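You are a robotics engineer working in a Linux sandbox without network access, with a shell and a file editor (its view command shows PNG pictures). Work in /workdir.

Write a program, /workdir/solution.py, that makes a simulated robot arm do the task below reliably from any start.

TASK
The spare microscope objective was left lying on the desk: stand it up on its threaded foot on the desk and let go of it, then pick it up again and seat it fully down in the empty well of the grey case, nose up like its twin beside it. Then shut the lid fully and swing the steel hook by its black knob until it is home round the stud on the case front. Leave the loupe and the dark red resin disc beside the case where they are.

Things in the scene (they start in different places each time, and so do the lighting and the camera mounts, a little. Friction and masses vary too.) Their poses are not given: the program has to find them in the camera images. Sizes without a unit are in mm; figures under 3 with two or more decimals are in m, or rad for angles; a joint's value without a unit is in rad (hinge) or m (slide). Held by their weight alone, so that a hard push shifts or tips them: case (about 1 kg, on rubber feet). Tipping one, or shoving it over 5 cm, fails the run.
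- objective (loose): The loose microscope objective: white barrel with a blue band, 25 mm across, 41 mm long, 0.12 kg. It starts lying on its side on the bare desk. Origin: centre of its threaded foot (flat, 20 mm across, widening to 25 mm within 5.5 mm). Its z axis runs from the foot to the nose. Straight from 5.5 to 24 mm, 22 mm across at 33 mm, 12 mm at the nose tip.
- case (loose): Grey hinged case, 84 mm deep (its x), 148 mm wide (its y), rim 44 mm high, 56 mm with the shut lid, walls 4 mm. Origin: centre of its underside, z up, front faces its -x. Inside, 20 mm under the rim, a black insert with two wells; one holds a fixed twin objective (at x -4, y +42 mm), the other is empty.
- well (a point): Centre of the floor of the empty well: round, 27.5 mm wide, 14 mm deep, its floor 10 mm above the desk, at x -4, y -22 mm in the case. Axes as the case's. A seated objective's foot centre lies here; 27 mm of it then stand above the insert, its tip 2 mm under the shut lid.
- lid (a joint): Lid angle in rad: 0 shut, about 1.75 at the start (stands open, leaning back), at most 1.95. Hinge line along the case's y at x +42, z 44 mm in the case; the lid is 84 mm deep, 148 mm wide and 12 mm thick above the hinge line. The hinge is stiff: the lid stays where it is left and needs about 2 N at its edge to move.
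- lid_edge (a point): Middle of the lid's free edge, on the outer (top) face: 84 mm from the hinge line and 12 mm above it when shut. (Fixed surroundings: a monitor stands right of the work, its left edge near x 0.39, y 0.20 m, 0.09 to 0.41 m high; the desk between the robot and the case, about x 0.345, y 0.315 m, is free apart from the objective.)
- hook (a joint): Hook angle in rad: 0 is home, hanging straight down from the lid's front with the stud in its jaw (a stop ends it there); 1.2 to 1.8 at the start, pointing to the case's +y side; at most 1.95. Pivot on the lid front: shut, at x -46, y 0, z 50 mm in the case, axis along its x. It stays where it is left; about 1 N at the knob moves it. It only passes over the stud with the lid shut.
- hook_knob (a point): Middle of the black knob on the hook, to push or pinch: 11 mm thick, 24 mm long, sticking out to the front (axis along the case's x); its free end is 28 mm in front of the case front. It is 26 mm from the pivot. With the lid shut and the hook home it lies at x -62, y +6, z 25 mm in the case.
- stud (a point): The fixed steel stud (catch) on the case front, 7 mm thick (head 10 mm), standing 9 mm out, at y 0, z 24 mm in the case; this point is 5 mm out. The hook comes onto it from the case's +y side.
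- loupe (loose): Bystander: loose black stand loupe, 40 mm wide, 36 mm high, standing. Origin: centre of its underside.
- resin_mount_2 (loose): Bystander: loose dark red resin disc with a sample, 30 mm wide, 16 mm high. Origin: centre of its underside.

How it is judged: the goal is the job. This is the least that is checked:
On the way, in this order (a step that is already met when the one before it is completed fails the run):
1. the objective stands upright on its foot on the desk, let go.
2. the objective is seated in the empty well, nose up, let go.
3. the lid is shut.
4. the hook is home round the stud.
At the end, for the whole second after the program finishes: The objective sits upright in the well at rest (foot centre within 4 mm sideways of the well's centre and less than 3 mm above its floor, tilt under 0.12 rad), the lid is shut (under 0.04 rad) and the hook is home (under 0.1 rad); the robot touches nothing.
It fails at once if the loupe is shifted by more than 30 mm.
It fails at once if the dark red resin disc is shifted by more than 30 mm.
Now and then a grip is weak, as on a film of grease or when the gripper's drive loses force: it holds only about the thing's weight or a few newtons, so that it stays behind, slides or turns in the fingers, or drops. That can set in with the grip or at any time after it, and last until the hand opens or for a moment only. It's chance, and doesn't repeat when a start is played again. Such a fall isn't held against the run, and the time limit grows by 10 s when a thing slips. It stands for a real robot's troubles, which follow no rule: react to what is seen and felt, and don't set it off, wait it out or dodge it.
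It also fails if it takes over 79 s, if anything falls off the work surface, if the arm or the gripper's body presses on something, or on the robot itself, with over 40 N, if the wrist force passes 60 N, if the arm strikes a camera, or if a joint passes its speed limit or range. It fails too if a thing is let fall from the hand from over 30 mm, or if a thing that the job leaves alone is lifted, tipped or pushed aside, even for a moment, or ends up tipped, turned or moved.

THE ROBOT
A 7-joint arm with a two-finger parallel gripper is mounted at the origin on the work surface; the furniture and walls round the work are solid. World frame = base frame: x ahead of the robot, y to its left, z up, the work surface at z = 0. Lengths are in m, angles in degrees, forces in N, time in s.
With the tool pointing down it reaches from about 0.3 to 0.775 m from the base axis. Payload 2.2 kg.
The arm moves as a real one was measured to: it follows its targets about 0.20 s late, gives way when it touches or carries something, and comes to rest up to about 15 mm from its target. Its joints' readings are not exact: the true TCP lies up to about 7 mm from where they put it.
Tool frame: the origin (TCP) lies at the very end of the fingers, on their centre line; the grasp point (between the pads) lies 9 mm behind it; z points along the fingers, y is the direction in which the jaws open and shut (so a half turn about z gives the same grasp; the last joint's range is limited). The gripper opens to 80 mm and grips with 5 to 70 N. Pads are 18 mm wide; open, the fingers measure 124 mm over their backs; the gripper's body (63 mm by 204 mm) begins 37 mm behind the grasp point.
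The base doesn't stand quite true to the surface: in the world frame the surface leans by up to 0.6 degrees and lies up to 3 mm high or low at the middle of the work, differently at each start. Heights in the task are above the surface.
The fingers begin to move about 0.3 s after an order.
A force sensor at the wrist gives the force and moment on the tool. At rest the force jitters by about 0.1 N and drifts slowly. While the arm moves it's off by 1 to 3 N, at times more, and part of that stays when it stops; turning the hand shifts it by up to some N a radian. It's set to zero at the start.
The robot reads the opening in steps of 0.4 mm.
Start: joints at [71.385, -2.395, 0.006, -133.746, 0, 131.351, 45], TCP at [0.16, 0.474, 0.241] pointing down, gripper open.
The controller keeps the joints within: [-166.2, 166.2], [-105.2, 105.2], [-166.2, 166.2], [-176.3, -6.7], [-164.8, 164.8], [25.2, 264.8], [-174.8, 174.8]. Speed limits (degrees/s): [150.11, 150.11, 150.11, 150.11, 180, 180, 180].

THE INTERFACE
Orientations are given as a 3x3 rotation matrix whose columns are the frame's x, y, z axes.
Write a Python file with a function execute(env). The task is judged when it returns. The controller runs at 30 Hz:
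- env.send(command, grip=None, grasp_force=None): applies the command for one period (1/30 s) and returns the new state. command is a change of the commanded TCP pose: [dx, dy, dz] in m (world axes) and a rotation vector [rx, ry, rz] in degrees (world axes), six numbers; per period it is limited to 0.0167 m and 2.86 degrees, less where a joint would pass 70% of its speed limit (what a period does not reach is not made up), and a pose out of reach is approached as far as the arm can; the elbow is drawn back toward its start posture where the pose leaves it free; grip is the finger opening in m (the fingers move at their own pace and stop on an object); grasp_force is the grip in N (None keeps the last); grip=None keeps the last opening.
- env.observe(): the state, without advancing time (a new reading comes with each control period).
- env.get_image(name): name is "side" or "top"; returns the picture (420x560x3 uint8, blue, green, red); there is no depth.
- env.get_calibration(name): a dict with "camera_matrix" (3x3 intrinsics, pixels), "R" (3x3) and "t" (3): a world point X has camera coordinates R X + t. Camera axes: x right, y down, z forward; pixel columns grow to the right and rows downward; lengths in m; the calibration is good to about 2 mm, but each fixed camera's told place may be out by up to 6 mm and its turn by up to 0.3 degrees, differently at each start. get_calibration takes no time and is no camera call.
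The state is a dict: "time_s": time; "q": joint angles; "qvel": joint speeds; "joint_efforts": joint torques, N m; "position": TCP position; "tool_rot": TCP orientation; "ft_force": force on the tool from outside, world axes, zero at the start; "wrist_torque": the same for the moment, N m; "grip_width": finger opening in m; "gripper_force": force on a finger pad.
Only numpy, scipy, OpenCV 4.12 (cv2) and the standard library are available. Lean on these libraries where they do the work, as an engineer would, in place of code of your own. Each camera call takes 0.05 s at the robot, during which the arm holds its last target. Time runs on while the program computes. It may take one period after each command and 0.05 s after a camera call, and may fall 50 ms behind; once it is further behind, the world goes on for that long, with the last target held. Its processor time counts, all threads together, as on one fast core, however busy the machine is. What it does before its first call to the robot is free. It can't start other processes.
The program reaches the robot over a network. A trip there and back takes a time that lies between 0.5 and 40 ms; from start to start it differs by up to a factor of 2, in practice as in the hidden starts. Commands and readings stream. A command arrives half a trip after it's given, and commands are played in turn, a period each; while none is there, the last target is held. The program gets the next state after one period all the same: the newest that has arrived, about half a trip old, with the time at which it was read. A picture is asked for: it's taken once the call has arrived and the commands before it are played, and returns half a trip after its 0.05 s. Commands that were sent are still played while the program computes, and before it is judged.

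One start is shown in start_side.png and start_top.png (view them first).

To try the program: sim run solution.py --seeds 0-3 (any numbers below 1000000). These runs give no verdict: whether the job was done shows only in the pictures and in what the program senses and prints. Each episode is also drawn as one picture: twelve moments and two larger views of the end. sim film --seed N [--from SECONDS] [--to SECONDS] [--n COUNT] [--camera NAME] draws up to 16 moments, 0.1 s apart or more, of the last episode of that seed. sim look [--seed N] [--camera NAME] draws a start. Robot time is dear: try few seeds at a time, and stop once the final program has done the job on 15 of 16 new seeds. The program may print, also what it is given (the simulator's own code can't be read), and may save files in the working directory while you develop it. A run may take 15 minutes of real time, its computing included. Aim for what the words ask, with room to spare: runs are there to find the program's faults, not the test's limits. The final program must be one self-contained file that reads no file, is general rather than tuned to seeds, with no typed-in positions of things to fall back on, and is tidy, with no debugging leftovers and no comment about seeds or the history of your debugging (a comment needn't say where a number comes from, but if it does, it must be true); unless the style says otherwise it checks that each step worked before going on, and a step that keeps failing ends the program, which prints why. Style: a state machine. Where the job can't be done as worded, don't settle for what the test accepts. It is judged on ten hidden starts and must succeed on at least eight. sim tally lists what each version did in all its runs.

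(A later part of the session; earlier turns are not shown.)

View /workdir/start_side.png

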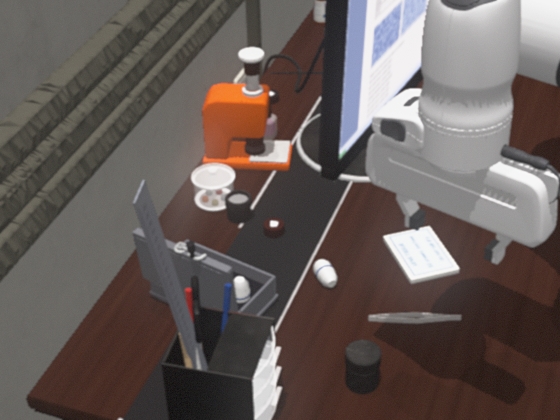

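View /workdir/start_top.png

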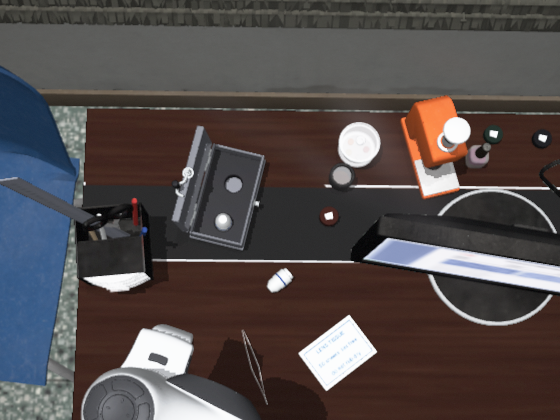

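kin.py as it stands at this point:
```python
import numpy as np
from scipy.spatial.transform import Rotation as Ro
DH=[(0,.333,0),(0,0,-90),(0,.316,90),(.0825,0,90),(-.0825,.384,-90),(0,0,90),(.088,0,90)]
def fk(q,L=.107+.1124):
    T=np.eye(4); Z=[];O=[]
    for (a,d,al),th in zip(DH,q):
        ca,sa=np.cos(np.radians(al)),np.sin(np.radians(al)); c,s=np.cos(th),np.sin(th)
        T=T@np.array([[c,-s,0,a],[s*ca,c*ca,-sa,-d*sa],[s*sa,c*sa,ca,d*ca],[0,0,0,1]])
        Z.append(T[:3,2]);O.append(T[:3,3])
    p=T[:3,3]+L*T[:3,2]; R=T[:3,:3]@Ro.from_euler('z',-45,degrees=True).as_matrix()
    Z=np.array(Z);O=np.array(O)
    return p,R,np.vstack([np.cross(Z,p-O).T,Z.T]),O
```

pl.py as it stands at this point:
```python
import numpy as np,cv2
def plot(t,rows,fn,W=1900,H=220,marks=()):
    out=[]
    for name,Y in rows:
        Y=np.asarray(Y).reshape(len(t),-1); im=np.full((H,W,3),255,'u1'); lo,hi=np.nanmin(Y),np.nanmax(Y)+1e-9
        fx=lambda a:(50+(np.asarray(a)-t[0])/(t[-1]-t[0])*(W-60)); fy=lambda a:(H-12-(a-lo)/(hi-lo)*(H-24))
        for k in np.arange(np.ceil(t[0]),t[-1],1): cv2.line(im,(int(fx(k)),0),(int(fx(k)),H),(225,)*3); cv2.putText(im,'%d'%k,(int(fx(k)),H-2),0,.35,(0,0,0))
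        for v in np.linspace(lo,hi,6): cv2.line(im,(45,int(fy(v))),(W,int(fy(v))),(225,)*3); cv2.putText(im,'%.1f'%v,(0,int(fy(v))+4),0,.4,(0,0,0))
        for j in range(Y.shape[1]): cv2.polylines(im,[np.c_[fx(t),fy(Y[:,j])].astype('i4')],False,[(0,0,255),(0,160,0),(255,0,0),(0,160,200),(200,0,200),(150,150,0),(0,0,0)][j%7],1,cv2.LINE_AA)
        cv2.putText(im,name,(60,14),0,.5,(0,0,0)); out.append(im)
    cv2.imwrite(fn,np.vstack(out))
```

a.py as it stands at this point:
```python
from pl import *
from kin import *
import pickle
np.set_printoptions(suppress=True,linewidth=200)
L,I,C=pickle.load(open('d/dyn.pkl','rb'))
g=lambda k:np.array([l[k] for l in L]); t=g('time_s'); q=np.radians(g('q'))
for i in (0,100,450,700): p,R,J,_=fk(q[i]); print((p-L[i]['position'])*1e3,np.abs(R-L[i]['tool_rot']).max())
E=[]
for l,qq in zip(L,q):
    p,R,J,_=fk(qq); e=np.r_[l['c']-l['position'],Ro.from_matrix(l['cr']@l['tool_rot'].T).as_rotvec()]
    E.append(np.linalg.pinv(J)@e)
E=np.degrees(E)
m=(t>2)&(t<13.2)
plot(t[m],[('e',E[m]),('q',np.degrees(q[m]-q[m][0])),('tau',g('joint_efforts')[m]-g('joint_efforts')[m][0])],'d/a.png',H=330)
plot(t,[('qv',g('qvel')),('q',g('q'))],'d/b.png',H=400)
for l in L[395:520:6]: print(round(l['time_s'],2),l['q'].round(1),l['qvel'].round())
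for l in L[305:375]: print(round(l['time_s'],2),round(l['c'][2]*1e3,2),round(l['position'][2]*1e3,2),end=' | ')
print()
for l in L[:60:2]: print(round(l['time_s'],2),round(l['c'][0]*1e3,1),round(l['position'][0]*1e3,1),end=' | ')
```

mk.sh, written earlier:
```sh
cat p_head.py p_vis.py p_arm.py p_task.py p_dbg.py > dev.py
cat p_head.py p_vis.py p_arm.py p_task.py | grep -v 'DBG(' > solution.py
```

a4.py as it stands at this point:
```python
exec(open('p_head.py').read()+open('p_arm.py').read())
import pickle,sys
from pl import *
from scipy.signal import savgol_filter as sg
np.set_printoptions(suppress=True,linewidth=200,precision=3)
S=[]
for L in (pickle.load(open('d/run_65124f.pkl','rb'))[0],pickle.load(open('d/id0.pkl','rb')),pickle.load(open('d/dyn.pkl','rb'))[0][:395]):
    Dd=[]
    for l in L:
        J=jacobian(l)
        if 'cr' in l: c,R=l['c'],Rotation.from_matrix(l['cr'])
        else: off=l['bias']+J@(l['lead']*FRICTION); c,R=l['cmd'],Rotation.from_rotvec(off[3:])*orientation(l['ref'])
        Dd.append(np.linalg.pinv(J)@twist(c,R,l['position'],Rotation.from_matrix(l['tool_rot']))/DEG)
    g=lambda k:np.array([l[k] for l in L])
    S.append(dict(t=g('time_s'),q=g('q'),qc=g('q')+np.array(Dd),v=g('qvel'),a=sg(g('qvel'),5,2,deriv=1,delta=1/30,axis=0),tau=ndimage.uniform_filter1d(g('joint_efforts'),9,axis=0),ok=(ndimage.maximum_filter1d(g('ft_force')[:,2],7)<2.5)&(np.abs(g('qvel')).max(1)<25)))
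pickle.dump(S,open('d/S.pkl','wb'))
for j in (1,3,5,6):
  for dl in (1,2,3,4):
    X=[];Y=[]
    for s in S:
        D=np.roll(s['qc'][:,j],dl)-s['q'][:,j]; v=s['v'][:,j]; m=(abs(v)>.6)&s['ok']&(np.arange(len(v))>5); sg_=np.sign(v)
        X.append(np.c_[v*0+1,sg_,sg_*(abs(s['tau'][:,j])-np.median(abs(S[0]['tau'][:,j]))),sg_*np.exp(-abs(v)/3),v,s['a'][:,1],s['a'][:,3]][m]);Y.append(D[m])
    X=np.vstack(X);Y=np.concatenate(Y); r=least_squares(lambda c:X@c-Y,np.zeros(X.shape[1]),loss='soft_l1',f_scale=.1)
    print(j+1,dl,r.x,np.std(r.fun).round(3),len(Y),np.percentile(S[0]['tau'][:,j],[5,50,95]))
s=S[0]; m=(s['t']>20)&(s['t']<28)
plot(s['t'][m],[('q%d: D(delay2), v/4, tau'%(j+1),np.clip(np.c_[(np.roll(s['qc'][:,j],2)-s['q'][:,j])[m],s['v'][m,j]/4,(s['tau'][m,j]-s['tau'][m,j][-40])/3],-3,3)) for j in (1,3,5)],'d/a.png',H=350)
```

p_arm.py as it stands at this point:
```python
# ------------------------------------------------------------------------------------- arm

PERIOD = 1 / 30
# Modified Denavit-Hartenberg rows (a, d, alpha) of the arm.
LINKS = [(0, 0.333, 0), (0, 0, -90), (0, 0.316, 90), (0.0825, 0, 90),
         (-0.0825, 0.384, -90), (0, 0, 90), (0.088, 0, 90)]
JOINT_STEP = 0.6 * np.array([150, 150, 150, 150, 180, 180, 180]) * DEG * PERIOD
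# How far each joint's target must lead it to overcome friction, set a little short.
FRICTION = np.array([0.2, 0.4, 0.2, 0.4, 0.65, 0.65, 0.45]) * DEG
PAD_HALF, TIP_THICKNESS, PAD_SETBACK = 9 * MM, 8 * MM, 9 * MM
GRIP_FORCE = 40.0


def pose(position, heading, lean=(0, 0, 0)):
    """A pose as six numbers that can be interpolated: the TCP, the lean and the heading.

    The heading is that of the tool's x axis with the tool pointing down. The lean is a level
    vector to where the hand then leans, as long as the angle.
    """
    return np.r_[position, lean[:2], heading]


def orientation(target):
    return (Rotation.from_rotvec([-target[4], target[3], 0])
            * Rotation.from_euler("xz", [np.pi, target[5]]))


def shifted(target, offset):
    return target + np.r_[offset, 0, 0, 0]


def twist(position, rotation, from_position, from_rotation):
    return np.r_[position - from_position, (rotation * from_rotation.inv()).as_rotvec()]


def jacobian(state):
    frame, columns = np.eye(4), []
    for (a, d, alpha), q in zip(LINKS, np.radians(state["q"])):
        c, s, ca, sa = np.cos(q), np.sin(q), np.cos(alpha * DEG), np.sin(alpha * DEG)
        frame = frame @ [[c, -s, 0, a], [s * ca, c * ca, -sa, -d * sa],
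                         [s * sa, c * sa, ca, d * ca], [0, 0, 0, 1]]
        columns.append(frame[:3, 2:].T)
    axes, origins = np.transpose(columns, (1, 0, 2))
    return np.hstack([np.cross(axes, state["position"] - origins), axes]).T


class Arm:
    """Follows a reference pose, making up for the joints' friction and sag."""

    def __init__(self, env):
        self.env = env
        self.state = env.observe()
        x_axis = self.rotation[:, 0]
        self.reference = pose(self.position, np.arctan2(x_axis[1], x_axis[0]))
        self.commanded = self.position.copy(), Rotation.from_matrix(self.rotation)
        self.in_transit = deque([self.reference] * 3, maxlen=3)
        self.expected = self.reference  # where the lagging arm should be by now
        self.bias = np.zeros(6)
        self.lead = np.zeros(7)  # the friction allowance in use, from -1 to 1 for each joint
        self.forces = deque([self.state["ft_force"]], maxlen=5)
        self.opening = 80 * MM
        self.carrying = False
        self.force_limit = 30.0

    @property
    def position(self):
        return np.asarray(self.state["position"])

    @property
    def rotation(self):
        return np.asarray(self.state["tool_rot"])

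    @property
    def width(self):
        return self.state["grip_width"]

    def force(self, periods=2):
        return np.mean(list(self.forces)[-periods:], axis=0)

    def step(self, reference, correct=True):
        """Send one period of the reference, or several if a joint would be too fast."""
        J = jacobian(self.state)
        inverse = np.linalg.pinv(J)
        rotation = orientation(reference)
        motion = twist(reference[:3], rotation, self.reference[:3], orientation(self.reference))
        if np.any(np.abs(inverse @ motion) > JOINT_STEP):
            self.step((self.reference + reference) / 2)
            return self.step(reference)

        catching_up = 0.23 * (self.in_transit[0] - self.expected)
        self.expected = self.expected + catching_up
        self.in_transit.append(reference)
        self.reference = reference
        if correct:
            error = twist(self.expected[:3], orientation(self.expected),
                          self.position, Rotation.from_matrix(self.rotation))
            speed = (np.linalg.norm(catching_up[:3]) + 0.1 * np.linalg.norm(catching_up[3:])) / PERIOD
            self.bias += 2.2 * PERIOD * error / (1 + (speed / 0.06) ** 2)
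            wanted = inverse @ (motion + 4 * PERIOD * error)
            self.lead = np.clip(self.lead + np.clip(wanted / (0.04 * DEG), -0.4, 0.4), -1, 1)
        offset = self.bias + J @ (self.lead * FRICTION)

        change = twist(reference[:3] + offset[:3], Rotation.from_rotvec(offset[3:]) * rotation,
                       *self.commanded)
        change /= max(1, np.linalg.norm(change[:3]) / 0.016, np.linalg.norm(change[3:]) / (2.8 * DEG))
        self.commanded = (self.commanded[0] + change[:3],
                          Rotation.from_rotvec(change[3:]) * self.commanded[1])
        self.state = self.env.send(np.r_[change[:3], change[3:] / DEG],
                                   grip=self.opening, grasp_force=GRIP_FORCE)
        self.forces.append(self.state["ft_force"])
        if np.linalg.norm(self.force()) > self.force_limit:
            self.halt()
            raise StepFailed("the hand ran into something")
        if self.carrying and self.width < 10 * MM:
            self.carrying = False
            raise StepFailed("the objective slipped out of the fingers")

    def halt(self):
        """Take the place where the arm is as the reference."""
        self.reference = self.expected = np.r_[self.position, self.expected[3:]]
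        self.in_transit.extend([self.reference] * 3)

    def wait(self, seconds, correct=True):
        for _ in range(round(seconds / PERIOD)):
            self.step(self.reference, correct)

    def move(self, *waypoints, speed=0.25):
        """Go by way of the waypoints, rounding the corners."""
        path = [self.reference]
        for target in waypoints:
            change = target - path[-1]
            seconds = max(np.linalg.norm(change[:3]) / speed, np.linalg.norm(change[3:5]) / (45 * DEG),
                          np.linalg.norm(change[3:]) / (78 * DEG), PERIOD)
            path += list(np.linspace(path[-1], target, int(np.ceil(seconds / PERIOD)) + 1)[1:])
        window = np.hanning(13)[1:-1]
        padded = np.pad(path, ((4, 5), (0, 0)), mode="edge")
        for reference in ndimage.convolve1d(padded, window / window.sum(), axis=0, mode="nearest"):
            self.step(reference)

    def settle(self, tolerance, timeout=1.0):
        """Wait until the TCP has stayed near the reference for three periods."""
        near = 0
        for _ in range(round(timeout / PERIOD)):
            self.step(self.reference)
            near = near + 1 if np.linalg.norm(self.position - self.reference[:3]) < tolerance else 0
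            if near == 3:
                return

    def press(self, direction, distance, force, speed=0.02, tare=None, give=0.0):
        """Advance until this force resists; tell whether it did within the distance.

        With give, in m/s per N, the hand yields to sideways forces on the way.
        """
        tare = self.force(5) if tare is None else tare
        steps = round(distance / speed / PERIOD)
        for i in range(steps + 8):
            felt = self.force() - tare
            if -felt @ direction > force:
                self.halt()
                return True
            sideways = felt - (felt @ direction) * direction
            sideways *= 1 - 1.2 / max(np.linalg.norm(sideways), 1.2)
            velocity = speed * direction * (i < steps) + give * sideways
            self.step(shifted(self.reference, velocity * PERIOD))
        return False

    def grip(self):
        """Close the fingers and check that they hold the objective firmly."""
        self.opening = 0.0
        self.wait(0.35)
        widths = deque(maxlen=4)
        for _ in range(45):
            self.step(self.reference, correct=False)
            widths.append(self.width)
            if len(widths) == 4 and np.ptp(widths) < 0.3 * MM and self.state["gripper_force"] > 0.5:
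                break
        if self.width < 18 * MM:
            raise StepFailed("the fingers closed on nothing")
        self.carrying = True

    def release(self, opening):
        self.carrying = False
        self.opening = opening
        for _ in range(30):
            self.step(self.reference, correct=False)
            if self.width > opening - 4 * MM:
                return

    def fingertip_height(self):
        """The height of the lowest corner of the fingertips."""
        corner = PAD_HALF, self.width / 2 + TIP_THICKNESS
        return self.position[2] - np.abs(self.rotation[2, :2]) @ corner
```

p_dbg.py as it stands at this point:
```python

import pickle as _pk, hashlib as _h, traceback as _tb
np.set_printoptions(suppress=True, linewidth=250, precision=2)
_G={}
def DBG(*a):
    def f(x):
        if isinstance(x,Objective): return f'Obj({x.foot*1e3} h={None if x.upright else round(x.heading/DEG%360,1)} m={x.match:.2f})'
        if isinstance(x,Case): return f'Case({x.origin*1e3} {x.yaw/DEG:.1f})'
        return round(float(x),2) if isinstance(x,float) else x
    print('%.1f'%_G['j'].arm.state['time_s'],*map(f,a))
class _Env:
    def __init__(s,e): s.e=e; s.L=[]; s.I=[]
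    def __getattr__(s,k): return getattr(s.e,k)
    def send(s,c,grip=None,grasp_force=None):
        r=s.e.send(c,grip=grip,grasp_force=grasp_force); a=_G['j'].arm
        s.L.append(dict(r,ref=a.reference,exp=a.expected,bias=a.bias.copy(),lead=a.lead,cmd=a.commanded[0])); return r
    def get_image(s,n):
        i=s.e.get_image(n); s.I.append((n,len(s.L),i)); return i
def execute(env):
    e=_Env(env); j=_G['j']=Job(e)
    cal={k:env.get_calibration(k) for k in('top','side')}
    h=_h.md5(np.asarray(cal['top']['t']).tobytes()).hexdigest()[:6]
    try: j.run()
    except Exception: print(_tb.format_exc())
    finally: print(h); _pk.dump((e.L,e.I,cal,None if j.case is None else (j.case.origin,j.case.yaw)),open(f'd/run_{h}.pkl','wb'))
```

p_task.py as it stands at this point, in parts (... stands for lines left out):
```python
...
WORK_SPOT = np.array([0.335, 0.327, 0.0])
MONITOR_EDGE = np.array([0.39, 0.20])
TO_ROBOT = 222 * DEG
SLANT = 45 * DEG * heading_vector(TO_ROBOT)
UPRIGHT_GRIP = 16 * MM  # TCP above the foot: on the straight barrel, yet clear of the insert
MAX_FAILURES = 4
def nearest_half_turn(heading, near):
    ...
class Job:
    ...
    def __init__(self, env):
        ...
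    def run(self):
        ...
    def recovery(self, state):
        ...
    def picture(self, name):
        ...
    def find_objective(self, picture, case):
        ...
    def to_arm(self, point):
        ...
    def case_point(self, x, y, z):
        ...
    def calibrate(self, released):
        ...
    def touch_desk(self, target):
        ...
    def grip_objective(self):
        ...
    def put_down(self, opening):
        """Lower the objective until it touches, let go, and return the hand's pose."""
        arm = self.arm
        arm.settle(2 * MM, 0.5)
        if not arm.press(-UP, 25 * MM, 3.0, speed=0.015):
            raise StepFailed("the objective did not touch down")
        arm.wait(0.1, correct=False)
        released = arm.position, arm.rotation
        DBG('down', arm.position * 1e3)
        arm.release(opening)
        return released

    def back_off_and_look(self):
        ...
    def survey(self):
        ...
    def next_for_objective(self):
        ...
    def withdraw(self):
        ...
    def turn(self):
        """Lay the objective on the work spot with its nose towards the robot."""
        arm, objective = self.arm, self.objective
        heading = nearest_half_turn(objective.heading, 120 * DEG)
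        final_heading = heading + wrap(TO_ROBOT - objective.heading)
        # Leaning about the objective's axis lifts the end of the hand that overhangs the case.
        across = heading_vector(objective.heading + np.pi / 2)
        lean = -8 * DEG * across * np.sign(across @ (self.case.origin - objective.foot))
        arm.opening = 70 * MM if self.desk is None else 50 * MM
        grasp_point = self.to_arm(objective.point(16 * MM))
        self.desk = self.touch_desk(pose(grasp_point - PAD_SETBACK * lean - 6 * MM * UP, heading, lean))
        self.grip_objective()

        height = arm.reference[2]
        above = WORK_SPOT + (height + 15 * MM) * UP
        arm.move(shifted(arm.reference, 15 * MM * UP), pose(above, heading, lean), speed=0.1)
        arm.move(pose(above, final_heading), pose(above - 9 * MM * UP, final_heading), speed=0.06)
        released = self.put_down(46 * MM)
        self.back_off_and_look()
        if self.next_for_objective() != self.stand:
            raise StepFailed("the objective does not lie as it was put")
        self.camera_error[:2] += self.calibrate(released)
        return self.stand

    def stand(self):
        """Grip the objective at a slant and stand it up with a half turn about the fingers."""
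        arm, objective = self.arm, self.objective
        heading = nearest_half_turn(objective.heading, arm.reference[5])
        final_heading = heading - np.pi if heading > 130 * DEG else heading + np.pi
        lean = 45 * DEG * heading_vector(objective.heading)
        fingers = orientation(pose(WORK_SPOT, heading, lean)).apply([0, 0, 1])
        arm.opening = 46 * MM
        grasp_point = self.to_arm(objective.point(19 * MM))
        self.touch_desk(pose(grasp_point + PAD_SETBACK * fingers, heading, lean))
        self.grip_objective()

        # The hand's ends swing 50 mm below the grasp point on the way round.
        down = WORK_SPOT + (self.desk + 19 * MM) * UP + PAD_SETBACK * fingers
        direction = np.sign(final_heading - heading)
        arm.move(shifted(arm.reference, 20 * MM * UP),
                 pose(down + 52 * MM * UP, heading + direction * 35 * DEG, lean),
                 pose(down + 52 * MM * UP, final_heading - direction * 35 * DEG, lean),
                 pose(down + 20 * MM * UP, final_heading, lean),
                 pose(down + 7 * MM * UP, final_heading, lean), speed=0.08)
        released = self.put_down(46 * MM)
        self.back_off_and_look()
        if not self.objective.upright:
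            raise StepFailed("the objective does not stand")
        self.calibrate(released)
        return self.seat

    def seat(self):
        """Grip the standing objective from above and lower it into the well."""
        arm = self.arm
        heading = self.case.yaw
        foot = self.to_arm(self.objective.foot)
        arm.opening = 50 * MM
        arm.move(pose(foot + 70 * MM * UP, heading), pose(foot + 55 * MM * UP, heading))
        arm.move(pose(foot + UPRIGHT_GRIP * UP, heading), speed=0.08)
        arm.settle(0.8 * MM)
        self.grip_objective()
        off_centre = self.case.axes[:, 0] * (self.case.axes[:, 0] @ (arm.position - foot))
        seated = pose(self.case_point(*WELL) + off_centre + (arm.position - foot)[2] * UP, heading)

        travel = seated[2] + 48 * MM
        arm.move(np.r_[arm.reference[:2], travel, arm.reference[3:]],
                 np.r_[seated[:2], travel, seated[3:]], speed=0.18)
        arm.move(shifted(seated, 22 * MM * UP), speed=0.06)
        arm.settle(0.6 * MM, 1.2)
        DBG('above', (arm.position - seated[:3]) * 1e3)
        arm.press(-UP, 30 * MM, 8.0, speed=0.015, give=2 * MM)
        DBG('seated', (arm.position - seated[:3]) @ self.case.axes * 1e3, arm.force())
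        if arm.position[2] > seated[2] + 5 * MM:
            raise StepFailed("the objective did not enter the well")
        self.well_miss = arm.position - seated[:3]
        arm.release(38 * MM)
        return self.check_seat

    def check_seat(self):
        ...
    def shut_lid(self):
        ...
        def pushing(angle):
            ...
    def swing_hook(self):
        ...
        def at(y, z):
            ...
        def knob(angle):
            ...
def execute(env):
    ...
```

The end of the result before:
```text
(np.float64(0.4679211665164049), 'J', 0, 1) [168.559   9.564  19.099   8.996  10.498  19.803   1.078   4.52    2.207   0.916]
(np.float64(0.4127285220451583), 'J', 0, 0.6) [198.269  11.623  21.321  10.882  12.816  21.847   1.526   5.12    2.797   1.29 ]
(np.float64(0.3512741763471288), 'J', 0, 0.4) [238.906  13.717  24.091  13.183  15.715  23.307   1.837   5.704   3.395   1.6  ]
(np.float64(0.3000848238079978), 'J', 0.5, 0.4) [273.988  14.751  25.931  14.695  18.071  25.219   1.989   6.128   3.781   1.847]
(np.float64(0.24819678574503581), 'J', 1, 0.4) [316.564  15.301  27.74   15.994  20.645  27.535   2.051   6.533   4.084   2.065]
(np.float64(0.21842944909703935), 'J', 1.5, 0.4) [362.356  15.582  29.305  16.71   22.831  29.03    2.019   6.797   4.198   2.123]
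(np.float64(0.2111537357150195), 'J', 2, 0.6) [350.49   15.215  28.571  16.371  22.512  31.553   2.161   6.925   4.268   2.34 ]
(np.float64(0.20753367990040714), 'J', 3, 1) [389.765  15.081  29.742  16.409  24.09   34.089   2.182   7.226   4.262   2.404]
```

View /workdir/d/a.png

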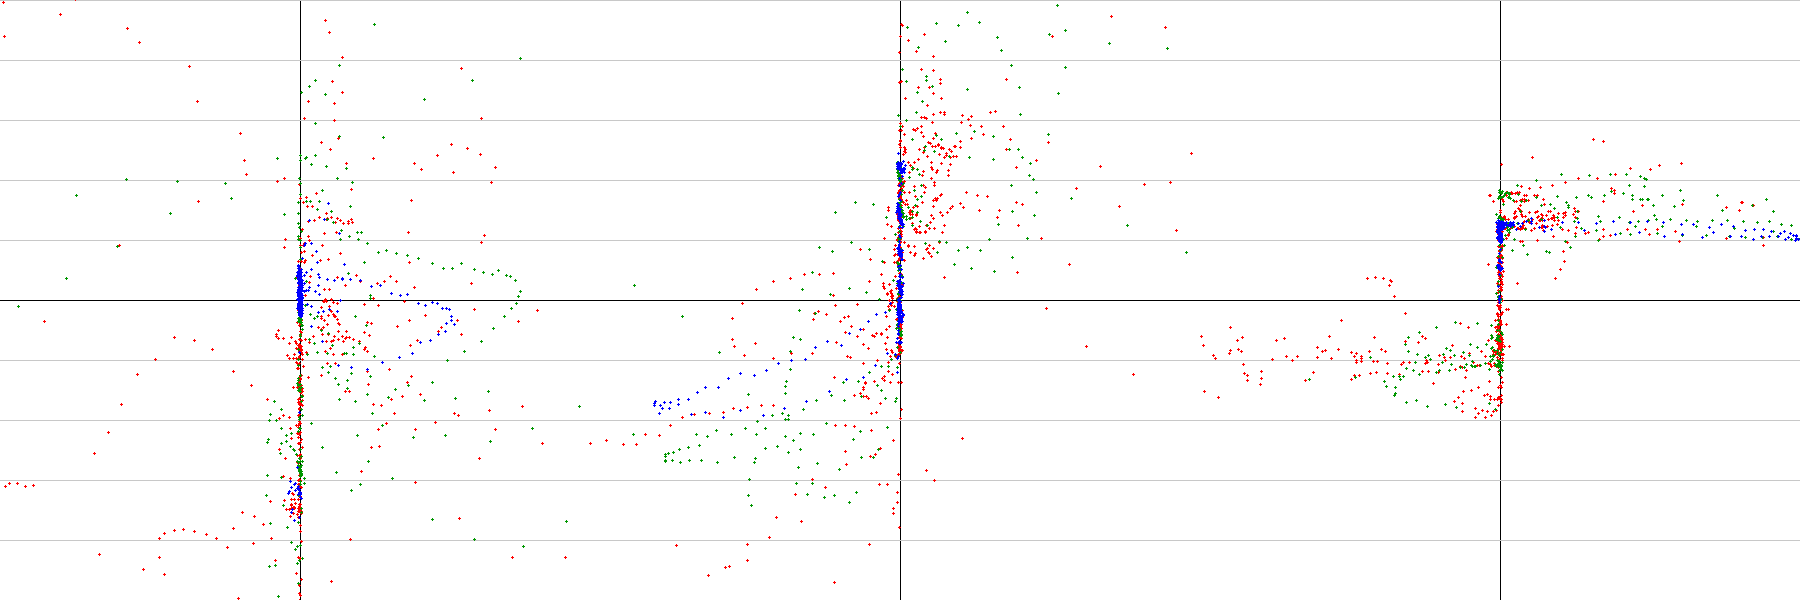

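```bash
cd /workdir; cat > osim.py <<'E'
import numpy as np
from scipy.spatial.transform import Rotation as Ro
from kin import fk
def jp(J,O,i):
    Z=J[3:].T; A=np.cross(Z,O[i]-O).T.copy(); A[:,i:]=0; return A
P0=np.array([.45,.9,.45,.7,.6,.55,.25, -.75,.4, 20, 5,3,2, .3,.1, 3.0, 1.0, .4])
class Sim:
    def __init__(s,P=P0,q=(71.385,-2.395,0.006,-133.746,0,131.351,45),noise=0):
        s.P=P; s.q=np.radians(q); s.qc=s.q.copy(); s.v=np.zeros(7); s.hist=[s.qc]*8; s.t=0; s.f=np.zeros(7); s.noise=noise
        p,R,_,_=fk(s.q,.2192); s.c=p; s.R=Ro.from_matrix(R); s.w=.08
    def observe(s):
        q=s.q+s.noise*np.random.randn(7)*1e-4; p,R,_,_=fk(q,.2192)
        return dict(time_s=s.t,q=np.degrees(q),qvel=np.degrees(s.v),position=p,tool_rot=R,ft_force=np.zeros(3),grip_width=s.w,gripper_force=0)
    def send(s,d,grip=None,grasp_force=None):
        return s.goto(s.c+d[:3],Ro.from_rotvec(d[3:],degrees=True)*s.R)
    def goto(s,c,Rc):
        P=s.P; s.c,s.R=c,Rc; q=s.qc
        for k in range(2):
            p,R,J,_=fk(q,.2192); Pi=np.linalg.pinv(J); n=(np.eye(7)-Pi@J)[:,2]
            q=q+Pi@np.r_[c-p,Ro.from_matrix(Rc.as_matrix()@R.T).as_rotvec()]-(k==0)*n*q[2]*P[17]*2/30
        s.qc=q; s.hist=s.hist[1:]+[q]
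        _,_,J,O=fk(s.q,.107)
        K=J.T@np.diag([400]*3+[15]*3)@J+np.diag([40,30,50,P[9],35,25,10]); D=J.T@np.diag([37]*3+[2]*3)@J*P[16]+np.diag([4,6,5,5,3,2,1])*P[16]
        Je,Jw=jp(J,O,3),jp(J,O,5)
        M=P[10]*Je.T@Je+P[11]*Jw.T@Jw+P[12]*J[:3].T@J[:3]+np.diag([P[13]]*4+[P[14]]*3)
        b=np.array([0,P[7],0,P[8],0,0,0]); n=3; dt=1/30/n; A=np.linalg.inv(M+dt*D); F=P[:7]
        for k in range(n):
            x=7-P[15]+(k+1)/n-.5; i=int(min(x,6.999)); qc=s.hist[i]+(x-i)*(s.hist[i+1]-s.hist[i])
            v=A@(M@s.v+dt*(K@(qc-s.q)-b))+dt*A@s.f
            for it in range(4):
                for j in range(7):
                    f=min(max(s.f[j]-v[j]/(dt*A[j,j]),-F[j]),F[j]); v=v+dt*A[:,j]*(f-s.f[j]); s.f[j]=f
            s.v=v; s.q=s.q+dt*v
        s.t+=1/30
        return s.observe()
E
cat > fit2.py <<'E'
exec(open('p_head.py').read()+open('p_arm.py').read())
from osim import *
from pl import *
import pickle
from multiprocessing import Pool
np.set_printoptions(suppress=True,linewidth=200,precision=3)
Ls=[pickle.load(open('d/run_65124f.pkl','rb'))[0][:800],pickle.load(open('d/id0.pkl','rb')),pickle.load(open('d/dyn.pkl','rb'))[0][:395]]
for l in Ls[0]:
    off=l['bias']+jacobian(l)@(l['lead']*FRICTION); l['c']=l['cmd']; l['cr']=(Rotation.from_rotvec(off[3:])*orientation(l['ref'])).as_matrix()
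def res(P):
    r=[]
    for L in Ls:
        s=Sim(P)
        for l in L:
            o=s.goto(l['c'],Ro.from_matrix(l['cr'])); r.append(np.r_[(o['position']-l['position'])*1e3,Ro.from_matrix(o['tool_rot']@l['tool_rot'].T).as_rotvec(degrees=True)*3])
    return np.ravel(r)
pool=Pool(4)
def jac(P):
    h=.04*abs(P0); R=pool.map(res,[P]+[P+h*e for e in np.eye(len(P))]); return ((np.array(R[1:])-R[0])/h[:,None]).T
print(np.abs(res(P0)).mean())
r=least_squares(res,P0,jac,loss='soft_l1',x_scale=abs(P0),max_nfev=10,bounds=(np.where(P0>0,P0*.1,-3),np.where(P0>0,P0*4,1)))
print(r.x.tolist(),r.x,np.abs(r.fun).mean()); np.save('d/P.npy',r.x)
e=r.fun.reshape(-1,6); plot(np.arange(len(e))/30,[('p',e[:,:3]),('r',e[:,3:]/3)],'d/a.png',H=350)
E
time OMP_NUM_THREADS=1 python3 fit2.py
```

View /workdir/d/a.png

```text
1.6191132279750111
[0.5201049599876573, 1.0933397486790937, 0.7014623792335205, 0.7120968615295126, 0.8697728896758162, 0.680754249139273, 0.3880677752000449, -0.8503070933605341, 0.41303981034449694, 23.67630836257316, 5.518421806095662, 1.90997382191076, 2.7804181529338754, 0.062360546277317914, 0.04393954093955032, 3.7038483153234902, 1.1496975575144344, 0.495418986202132] [ 0.52   1.093  0.701  0.712  0.87   0.681  0.388 -0.85   0.413 23.676  5.518  1.91   2.78   0.062  0.044  3.704  1.15   0.495] 0.6916721650564255

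real	11m30.140s
user	30m44.643s
sys	0m1.270s
```

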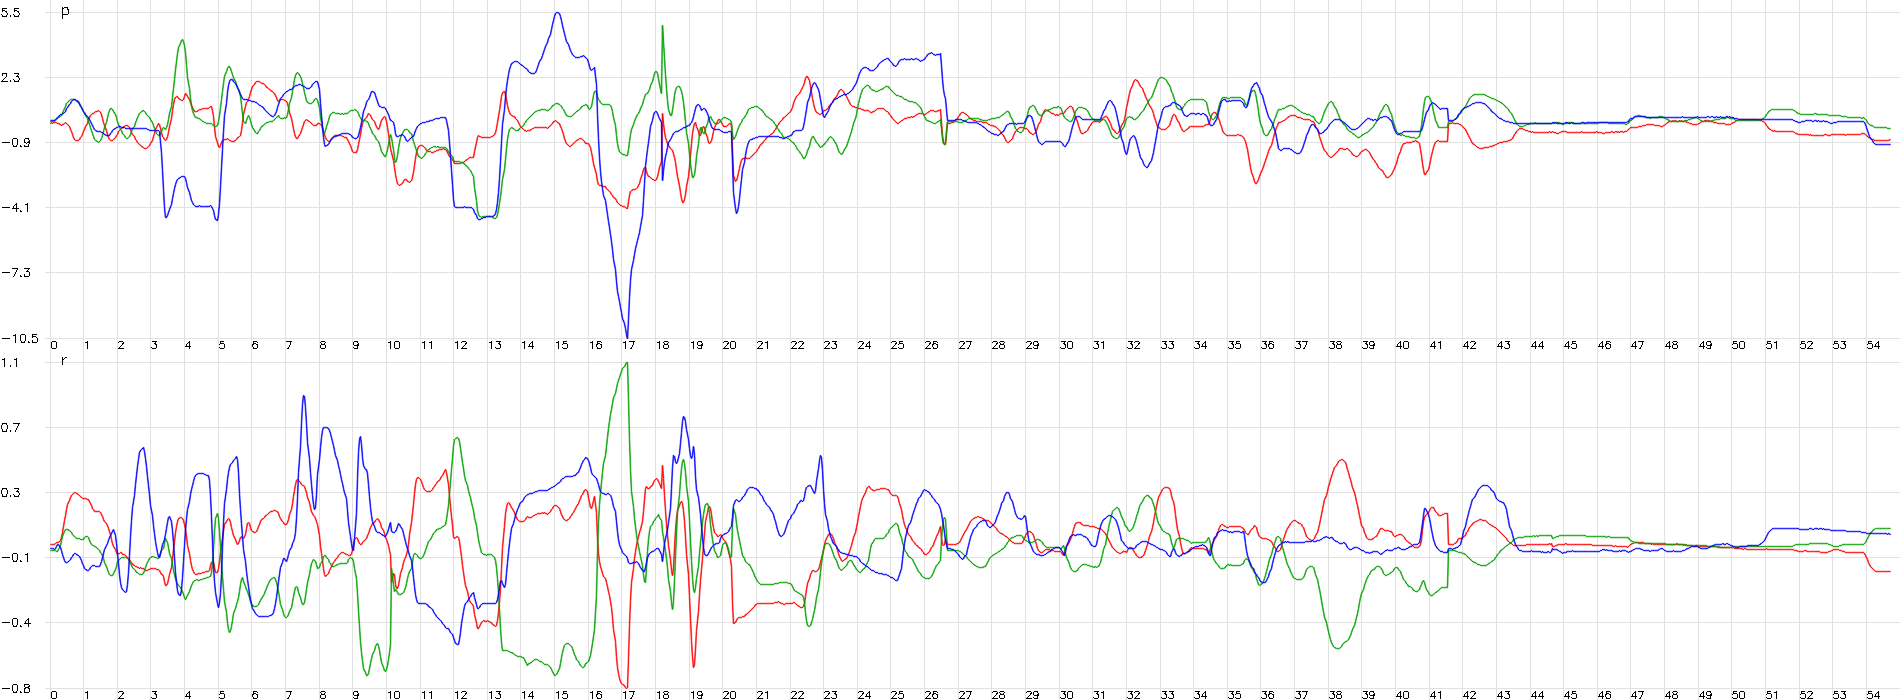

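```bash
cd /workdir; python3 - <<'E'
s=open('p_arm.py').read()
a=s.index('# How far each joint'); b=s.index('PAD_HALF,')
s=s[:a]+'''# The arm acts as a spring and damper at the flange plus one in each joint (SI units).
FLANGE_SPRING, JOINT_SPRING = np.repeat([400, 15], 3), np.array([40, 30, 50, 24, 35, 25, 10])
FLANGE_DAMPER, JOINT_DAMPER = np.repeat([42, 2.3], 3), np.array([4.6, 6.9, 5.7, 5.7, 3.4, 2.3, 1.1])
ELBOW_MASS, WRIST_MASS, HAND_MASS, ROTOR_INERTIA = 5.5, 1.9, 2.8, 0.05
FRICTION = np.array([0.4, 0.9, 0.5, 0.6, 0.7, 0.55, 0.3])  # a little short, so that joints can rest
SAG = np.array([0, -0.85, 0, 0.4, 0, 0, 0])
DELAY = 4  # periods from a command to its effect in the readings
FLANGE_TO_TCP = 0.112
OBJECTIVE_WEIGHT = 1.2
'''+s[b:]
a=s.index('def jacobian'); b=s.index('class Arm')
s=s[:a]+'''def arm_model(state):
    """The TCP's Jacobian, and the stiffness, damping and inertia matrices of the joints."""
    frame, columns = np.eye(4), []
    for (a, d, alpha), q in zip(LINKS, np.radians(state["q"])):
        c, s, ca, sa = np.cos(q), np.sin(q), np.cos(alpha * DEG), np.sin(alpha * DEG)
        frame = frame @ [[c, -s, 0, a], [s * ca, c * ca, -sa, -d * sa],
                         [s * sa, c * sa, ca, d * ca], [0, 0, 0, 1]]
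        columns.append(frame[:3, 2:].T)
    axes, origins = np.transpose(columns, (1, 0, 2))

    def jacobian(point, joints=7):
        return np.hstack([np.cross(axes, point - origins), axes]).T * (np.arange(7) < joints)

    flange = jacobian(state["position"] - FLANGE_TO_TCP * axes[6])
    masses = ((ELBOW_MASS, jacobian(origins[3], 3)), (WRIST_MASS, jacobian(origins[5], 5)),
              (HAND_MASS, flange))
    return (jacobian(state["position"]),
            flange.T * FLANGE_SPRING @ flange + np.diag(JOINT_SPRING),
            flange.T * FLANGE_DAMPER @ flange + np.diag(JOINT_DAMPER),
            sum(m * J[:3].T @ J[:3] for m, J in masses) + ROTOR_INERTIA * np.eye(7))


'''+s[b:]
s=s.replace('''        self.in_transit = deque([self.reference] * 3, maxlen=3)
        self.expected = self.reference  # where the lagging arm should be by now
''','''        self.in_transit = deque([self.reference] * DELAY, maxlen=DELAY)
        self.velocity = np.zeros(6)
''')
a=s.index('        J = jacobian(self.state)'); b=s.index('        change = twist(')
s=s[:a]+'''        J, stiffness, damping, inertia = arm_model(self.state)
        inverse = np.linalg.pinv(J)
        rotation = orientation(reference)
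        velocity = twist(reference[:3], rotation, self.reference[:3], orientation(self.reference)) / PERIOD
        acceleration = (velocity - self.velocity) / PERIOD
        due = self.in_transit[0]
        self.in_transit.append(reference)
        self.reference, self.velocity = reference, velocity
        error = np.zeros(6)
        if correct:
            error = twist(due[:3], orientation(due), self.position, Rotation.from_matrix(self.rotation))
            speed = np.linalg.norm(velocity[:3]) + 0.1 * np.linalg.norm(velocity[3:])
            self.bias += G[0] * PERIOD * error / (1 + (speed / G[1]) ** 2)
            wanted = inverse @ (velocity + G[2] * error) * PERIOD
            self.lead = np.clip(self.lead + np.clip(wanted / (G[3] * DEG), -0.5, 0.5), -1, 1)
        torque = (G[4] * inertia @ inverse @ acceleration + damping @ inverse @ velocity
                  + self.lead * FRICTION * G[5] + SAG + self.carrying * OBJECTIVE_WEIGHT * J[2])
        offset = self.bias + J @ np.linalg.solve(stiffness, torque) + G[6] * error

'''+s[b:]
s=s.replace('''        change /= max(1, np.linalg.norm(change[:3]) / 0.016, np.linalg.norm(change[3:]) / (2.8 * DEG))
''','''        change /= max(1, np.linalg.norm(change[:3]) / 0.016, np.linalg.norm(change[3:]) / (2.8 * DEG),
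                      np.max(np.abs(inverse @ change) / JOINT_STEP))
''').replace('"""Send one period of the reference, or several if a joint would be too fast."""','"""Send one period of the reference, offset by what it takes to make the arm follow it."""')
s=s.replace('''        self.reference = self.expected = np.r_[self.position, self.expected[3:]]
        self.in_transit.extend([self.reference] * 3)
''','''        self.reference = np.r_[self.position, self.reference[3:]]
        self.in_transit.extend([self.reference] * DELAY)
        self.velocity = np.zeros(6)
''').replace('78 * DEG','72 * DEG').replace('np.hanning(13)','np.hanning(17)').replace('((4, 5), (0, 0))','((6, 7), (0, 0))')
s=s.replace('velocity = speed * direction * (i < steps) + give * sideways','velocity = speed * direction * np.clip(min(i + 1, steps - i) / 4, 0, 1) + give * sideways')
s=s.replace('OBJECTIVE_WEIGHT = 1.2\n','OBJECTIVE_WEIGHT = 1.2\nG=[2.2,.06,4,.04,1,1,0]\n')
open('p_arm.py','w').write(s)
E
sed -i 's/exp=a.expected/exp=a.in_transit[0]/' p_dbg.py
cat > tune.py <<'E'
exec(open('p_head.py').read()+open('p_arm.py').read())
import osim,sys
from pl import *
from multiprocessing import Pool
np.set_printoptions(suppress=True,linewidth=200,precision=2)
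P=np.load('d/P.npy')
def run(a):
    g,var=a; G[:]=g; PP=P.copy()
    if var==1: PP[:7]*=1.15; PP[15]+=.6; PP[7]-=.3
    if var==2: PP[:7]*=.9; PP[15]-=.5; PP[8]+=.3
    s=osim.Sim(PP,noise=1); arm=Arm(s); L=[]; E=[]; send=s.send
    def sd(*a,**k):
        o=send(*a,**k); L.append(np.r_[o['time_s'],(o['position']-arm.in_transit[0][:3])*1e3,arm.reference[2]*1e3,np.abs(o['qvel']).max()]); return o
    s.send=sd; SL=45*DEG*heading_vector(222*DEG); S=np.array([.335,.327,0])
    def ch(): E.append(np.linalg.norm(L[-1][1:4]))
    def pr(d): 
        for i in range(d): arm.step(shifted(arm.reference,-UP*.02/30*min(1,(i+1)/4)))
        ch(); arm.halt(); arm.wait(.5)
    arm.move(pose([.36,.33,.07],135*DEG),pose([.36,.33,.025],135*DEG)); arm.settle(.002,.6); pr(25)
    arm.move(shifted(arm.reference,UP*.015),pose(S+UP*.025,135*DEG),pose(S+UP*.025,222*DEG),pose(S+UP*.016,222*DEG),speed=.08);arm.settle(.002,.5); pr(12)
    arm.move(pose([.295,.29,.07],222*DEG,SL)); arm.wait(.15)
    arm.move(pose(S+UP*.06,222*DEG,SL),pose(S+UP*.017,222*DEG,SL),speed=.15);arm.settle(.002,.5); pr(12)
    arm.move(pose(S+UP*.03,222*DEG,SL),pose(S+UP*.065,187*DEG,SL),pose(S+UP*.065,77*DEG,SL),pose(S+UP*.035,42*DEG,SL),pose(S+UP*.022,42*DEG,SL),speed=.08);arm.settle(.002,.5); pr(12)
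    arm.move(pose([.295,.29,.07],42*DEG,SL)); arm.wait(.15)
    arm.move(pose(S+UP*.07,70*DEG),pose(S+UP*.055,70*DEG)); arm.move(pose(S+UP*.016,70*DEG),speed=.08); arm.settle(.0008,.6); ch(); arm.wait(.5)
    arm.move(pose(S+UP*.075,70*DEG),pose([.49,.37,.075],70*DEG),speed=.18); arm.move(pose([.50,.378,.048],70*DEG),speed=.04); arm.settle(.0006,.6); pr(12)
    arm.move(pose([.50,.378,.1],70*DEG),pose([.45,.34,.08],70*DEG)); arm.settle(.001,.6);ch(); arm.wait(1); ch()
    L=np.array(L); return L,np.array(E)
if __name__=='__main__':
    gs=eval(sys.argv[1]); R=Pool(4).map(run,[(g,v) for g in gs for v in range(3)])
    for i,g in enumerate(gs):
        print(g)
        for L,E in R[3*i:3*i+3]: e=np.linalg.norm(L[:,1:4],axis=1); print('   T %.1f mean %.2f max %.1f vmax %d'%(L[-1,0],e.mean(),e.max(),L[:,5].max()),E,E.mean().round(2))
    L=R[0][0]; plot(L[:,0],[('e',L[:,1:4]),('z',L[:,4]),('e',np.c_[[np.interp(L[:,0],R[1][0][:,0],R[1][0][:,k]) for k in (1,2,3)]].T)],'d/a.png',H=330)
E
time OMP_NUM_THREADS=1 python3 tune.py "[[2.2,.06,4,.04,1,1,0],[1.2,.06,4,.04,1,1,0],[2.2,.06,4,.04,1,1,.4],[1.5,.06,4,.1,1,1,.4],[2.2,.06,4,.04,.7,1,0],[1.5,.06,2,.04,1,1.1,.3],[2.2,.03,4,.02,1,.9,.2],[1.5,.03,4,.02,1,1,.7]]"
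```

View /workdir/d/a.png

```text
[2.2, 0.06, 4, 0.04, 1, 1, 0]
   T 26.1 mean 2.11 max 9.2 vmax 96 [0.38 0.97 1.62 0.56 1.11 0.21 1.66 0.34] 0.86
   T 27.2 mean 3.02 max 10.6 vmax 97 [0.37 0.8  2.58 0.72 1.85 1.86 1.5  0.78] 1.31
   T 26.4 mean 2.14 max 9.1 vmax 95 [0.59 0.65 1.58 2.38 0.88 0.27 1.88 0.64] 1.11
[1.2, 0.06, 4, 0.04, 1, 1, 0]
   T 25.7 mean 2.02 max 8.7 vmax 96 [0.69 1.03 0.72 0.45 0.79 0.68 1.45 0.97] 0.85
   T 26.3 mean 2.86 max 10.7 vmax 97 [0.58 1.4  1.32 0.95 0.78 1.01 0.48 1.  ] 0.94
   T 26.8 mean 1.99 max 9.1 vmax 95 [0.87 0.59 0.84 1.89 0.69 0.39 1.21 0.42] 0.86
[2.2, 0.06, 4, 0.04, 1, 1, 0.4]
   T 26.9 mean 1.93 max 8.8 vmax 96 [0.74 0.63 2.02 1.79 1.11 0.57 2.04 0.31] 1.15
   T 27.0 mean 2.86 max 10.2 vmax 101 [1.32 1.05 2.89 1.62 1.49 2.01 2.69 0.58] 1.71
   T 25.8 mean 1.86 max 8.7 vmax 93 [0.39 0.24 1.52 2.1  0.77 1.01 1.4  0.56] 1.0
[1.5, 0.06, 4, 0.1, 1, 1, 0.4]
   T 25.9 mean 2.03 max 8.6 vmax 97 [0.74 0.88 1.52 3.03 0.57 0.63 1.75 0.39] 1.19
   T 27.0 mean 2.72 max 10.1 vmax 101 [1.3  1.47 2.44 1.21 1.06 1.25 1.99 0.61] 1.42
   T 26.3 mean 1.86 max 8.6 vmax 94 [0.51 0.36 0.99 2.76 0.61 0.22 1.34 1.5 ] 1.04
[2.2, 0.06, 4, 0.04, 0.7, 1, 0]
   T 26.9 mean 2.54 max 9.3 vmax 97 [1.52 0.85 2.51 1.88 1.56 1.3  1.38 0.83] 1.48
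   T 27.7 mean 3.45 max 13.0 vmax 97 [2.3  1.07 3.15 1.99 1.7  2.78 1.88 1.4 ] 2.03
   T 26.5 mean 2.39 max 9.7 vmax 96 [1.22 0.68 2.24 2.47 1.48 1.38 2.03 0.32] 1.48
[1.5, 0.06, 2, 0.04, 1, 1.1, 0.3]
   T 25.9 mean 1.89 max 8.8 vmax 96 [0.63 0.72 1.41 0.12 0.77 1.21 1.23 0.21] 0.79
   T 26.6 mean 2.63 max 10.0 vmax 99 [1.21 1.42 1.6  0.57 1.11 0.86 2.01 0.37] 1.14
   T 25.8 mean 1.93 max 9.1 vmax 94 [0.54 0.48 0.98 0.92 0.75 0.36 0.85 0.48] 0.67
[2.2, 0.03, 4, 0.02, 1, 0.9, 0.2]
   T 25.7 mean 2.10 max 8.7 vmax 96 [0.72 0.74 1.45 0.99 0.26 0.7  1.75 0.72] 0.92
   T 26.2 mean 2.92 max 11.2 vmax 98 [1.33 0.67 1.47 1.66 0.58 1.13 0.51 1.35] 1.09
   T 25.5 mean 1.92 max 9.0 vmax 94 [0.67 0.48 1.21 0.15 0.47 0.47 0.72 0.5 ] 0.58
[1.5, 0.03, 4, 0.02, 1, 1, 0.7]
   T 26.3 mean 2.10 max 8.6 vmax 96 [0.67 0.97 1.93 3.72 0.74 0.84 0.92 0.27] 1.26
   T 26.8 mean 2.84 max 10.8 vmax 102 [0.93 1.61 2.86 1.67 1.49 0.98 2.1  0.57] 1.53
   T 26.4 mean 1.73 max 8.5 vmax 91 [0.56 0.47 2.38 3.26 0.69 0.87 0.71 0.33] 1.16

real	0m59.694s
user	3m20.012s
sys	0m1.097s
```

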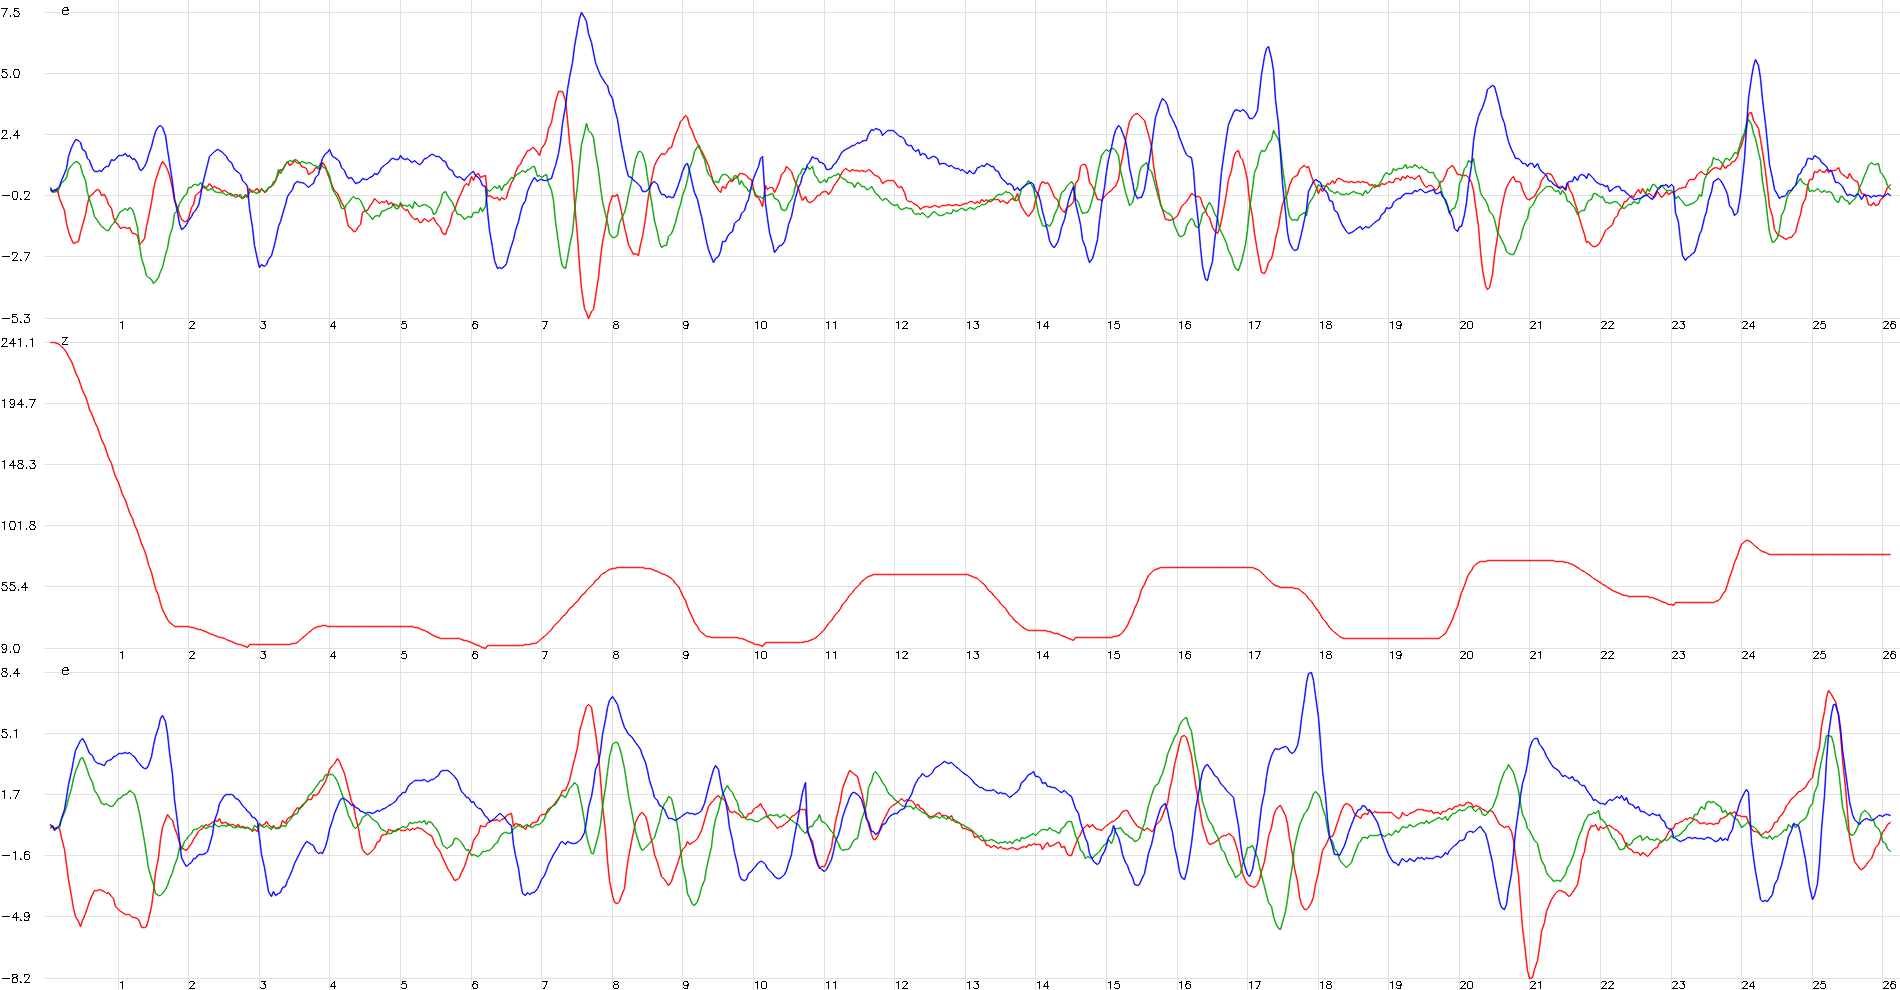

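```bash
cd /workdir; python3 - <<'E'
s=open('p_arm.py').read()
s=s.replace('G=[2.2,.06,4,.04,1,1,0]\n','').replace('G[0]','1.5').replace('G[1]','0.04').replace('G[2]','3.0').replace('G[3]','0.03').replace('G[4] * ','').replace(' * G[5]','').replace(' + G[6] * error','')
s=s.replace('''        error = np.zeros(6)
        if correct''','        if correct')
open('p_arm.py','w').write(s)
s=open('p_task.py').read()
s=s.replace("        self.camera_error[:2] += self.calibrate(released)\n        return self.stand","        self.calibrate(released)\n        return self.stand")
s=s.replace("        self.calibrate(released)\n        return self.seat","        self.camera_error[:2] += self.calibrate(released)\n        return self.seat")
s=s.replace("objective.point(19 * MM))","objective.point(20 * MM))").replace("self.desk + 19 * MM","self.desk + 20 * MM").replace("pose(down + 7 * MM * UP","pose(down + 11 * MM * UP").replace("arm.press(-UP, 25 * MM, 3.0, speed=0.015)","arm.press(-UP, 28 * MM, 3.0, speed=0.015)")
s=s.replace("""        travel = seated[2] + 48 * MM
        arm.move(np.r_[arm.reference[:2], travel, arm.reference[3:]],
                 np.r_[seated[:2], travel, seated[3:]], speed=0.18)
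        arm.move(shifted(seated, 22 * MM * UP), speed=0.06)
""","""        # Coming down and outwards keeps every joint turning one way, clear of its stiction.
        approach = shifted(seated, 10 * MM * heading_vector(TO_ROBOT) + 46 * MM * UP)
        arm.move(np.r_[arm.reference[:2], approach[2:]], approach, speed=0.16)
        arm.move(shifted(seated, 20 * MM * UP), speed=0.04)
""").replace("arm.settle(0.6 * MM, 1.2)","arm.settle(0.8 * MM, 0.6)")
open('p_task.py','w').write(s)
E
sh mk.sh; sim run dev.py --seeds 0-1
```

```text
seed 0: ran (41.02 s, 0.13 s of it while the program computed)
  peaks (forces smoothed over 0.04 s; joint_speed as a share of its limit): {'wrist_N': 10.27, 'joint_speed': 0.54}
  printed:
    0.0 survey Case([487.94 388.96   0.  ] 67.0) Obj([376.81 316.9   12.5 ] h=144.6 m=0.85) [ 3.47 -3.71  0.  ]
    3.0 desk 5.1 [-0.02 -0.31  4.64]
    4.5 grip 23.34 39.96 [-12.28  10.92  -5.4 ]
    8.2 down [334.92 327.79  11.65]
    10.4 seen Obj([354.33 327.4   12.5 ] h=222.3 m=0.91)
    10.4 calib [ 3.47 -3.71  0.  ] update [11.15 -1.16]
    12.4 desk 5.54 [ 0.9  -0.86  0.84]
    13.7 grip 23.69 40.0 [-10.11  -9.26  -4.77]
    18.7 down [340.84 332.02  20.47]
    20.2 seen Obj([341.86 321.91  -0.  ] h=None m=0.96)
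    20.2 calib [ 3.47 -3.71  0.  ] update [ 1.06 -3.18]
    24.3 grip 22.98 39.88 [ 0.36  0.03 15.99]
    27.9 above [ 1.19 -0.8  20.32]
    29.4 seated [ 0.35 -2.83  9.62] [ 0.94 -2.31  7.86]
    seat: the objective did not enter the well
    withdraw: the objective is not in view
    withdraw: the objective is not in view
    withdraw: the objective is not in view
    withdraw: the objective is not in view
    Giving up: withdraw failed 4 times.
    65124f
seed 1: ran (73.73 s, 0.19 s of it while the program computed)
  peaks (forces smoothed over 0.04 s; joint_speed as a share of its limit): {'wrist_N': 18.54, 'joint_speed': 0.53}
  printed:
    0.0 survey Case([472.51 410.02   0.  ] 81.7) Obj([342.07 299.77  12.5 ] h=134.0 m=0.91) [-1.01  3.92  0.  ]
    3.1 desk 3.22 [ 0.33 -0.18  2.73]
    4.6 grip 23.34 39.94 [-9.7  13.01 -5.17]
    8.3 down [334.7  327.66  10.2 ]
    10.5 seen Obj([346.46 335.13  12.5 ] h=223.5 m=0.91)
    10.5 calib [-1.01  3.92  0.  ] update [ 5.95 -3.25]
    12.6 desk 3.67 [ 0.98 -1.03  0.9 ]
    13.8 grip 23.69 40.0 [-9.72 -9.61 -4.51]
    18.7 down [339.94 333.47  22.45]
    20.2 seen Obj([332.84 330.09  -0.  ] h=None m=0.97)
    20.2 calib [-1.01  3.92  0.  ] update [-2.85 -4.2 ]
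    24.3 grip 23.34 40.0 [ 0.42  0.02 16.  ]
    27.6 above [-0.53 -0.11 19.98]
    29.9 seated [ 0.25 -3.42 -0.35] [ 1.22 -1.29  6.89]
    32.0 check Case([473.36 411.03   0.  ] 82.1) 1.75 0.49 [-0.07  1.01  0.  ]
    check_seat: the objective is not seen seated in the well
    38.5 grip 19.39 37.22 [ 4.65 -0.91 18.22]
    seat: the objective slipped out of the fingers
    46.4 grip 19.74 37.08 [ 3.78 -0.9  17.66]
    48.9 above [ 1.07 -0.35 19.91]
    50.1 seated [ 0.23 -1.6  13.78] [ 1.27 -2.41  7.75]
    seat: the objective did not enter the well
    57.7 grip 19.74 37.5 [ 4.83 -2.08 17.68]
    59.8 above [ 0.34 -0.29 19.95]
    61.1 seated [ 1.33 -2.72 13.17] [ 0.78 -0.54  7.59]
    seat: the objective did not enter the well
    68.7 grip 19.74 39.77 [ 4.8  -1.71 17.68]
    71.2 above [ 1.23 -0.54 19.16]
    72.4 seated [ 1.03 -1.94 13.6 ] [ 1.65 -1.81  7.33]
    seat: the objective did not enter the well
    Giving up: seat failed 4 times.
    ee3714
seed 0 drawn, picture: /workdir/pics/film_18_0.png
seed 1 drawn, picture: /workdir/pics/film_18_1.png
2 run
```

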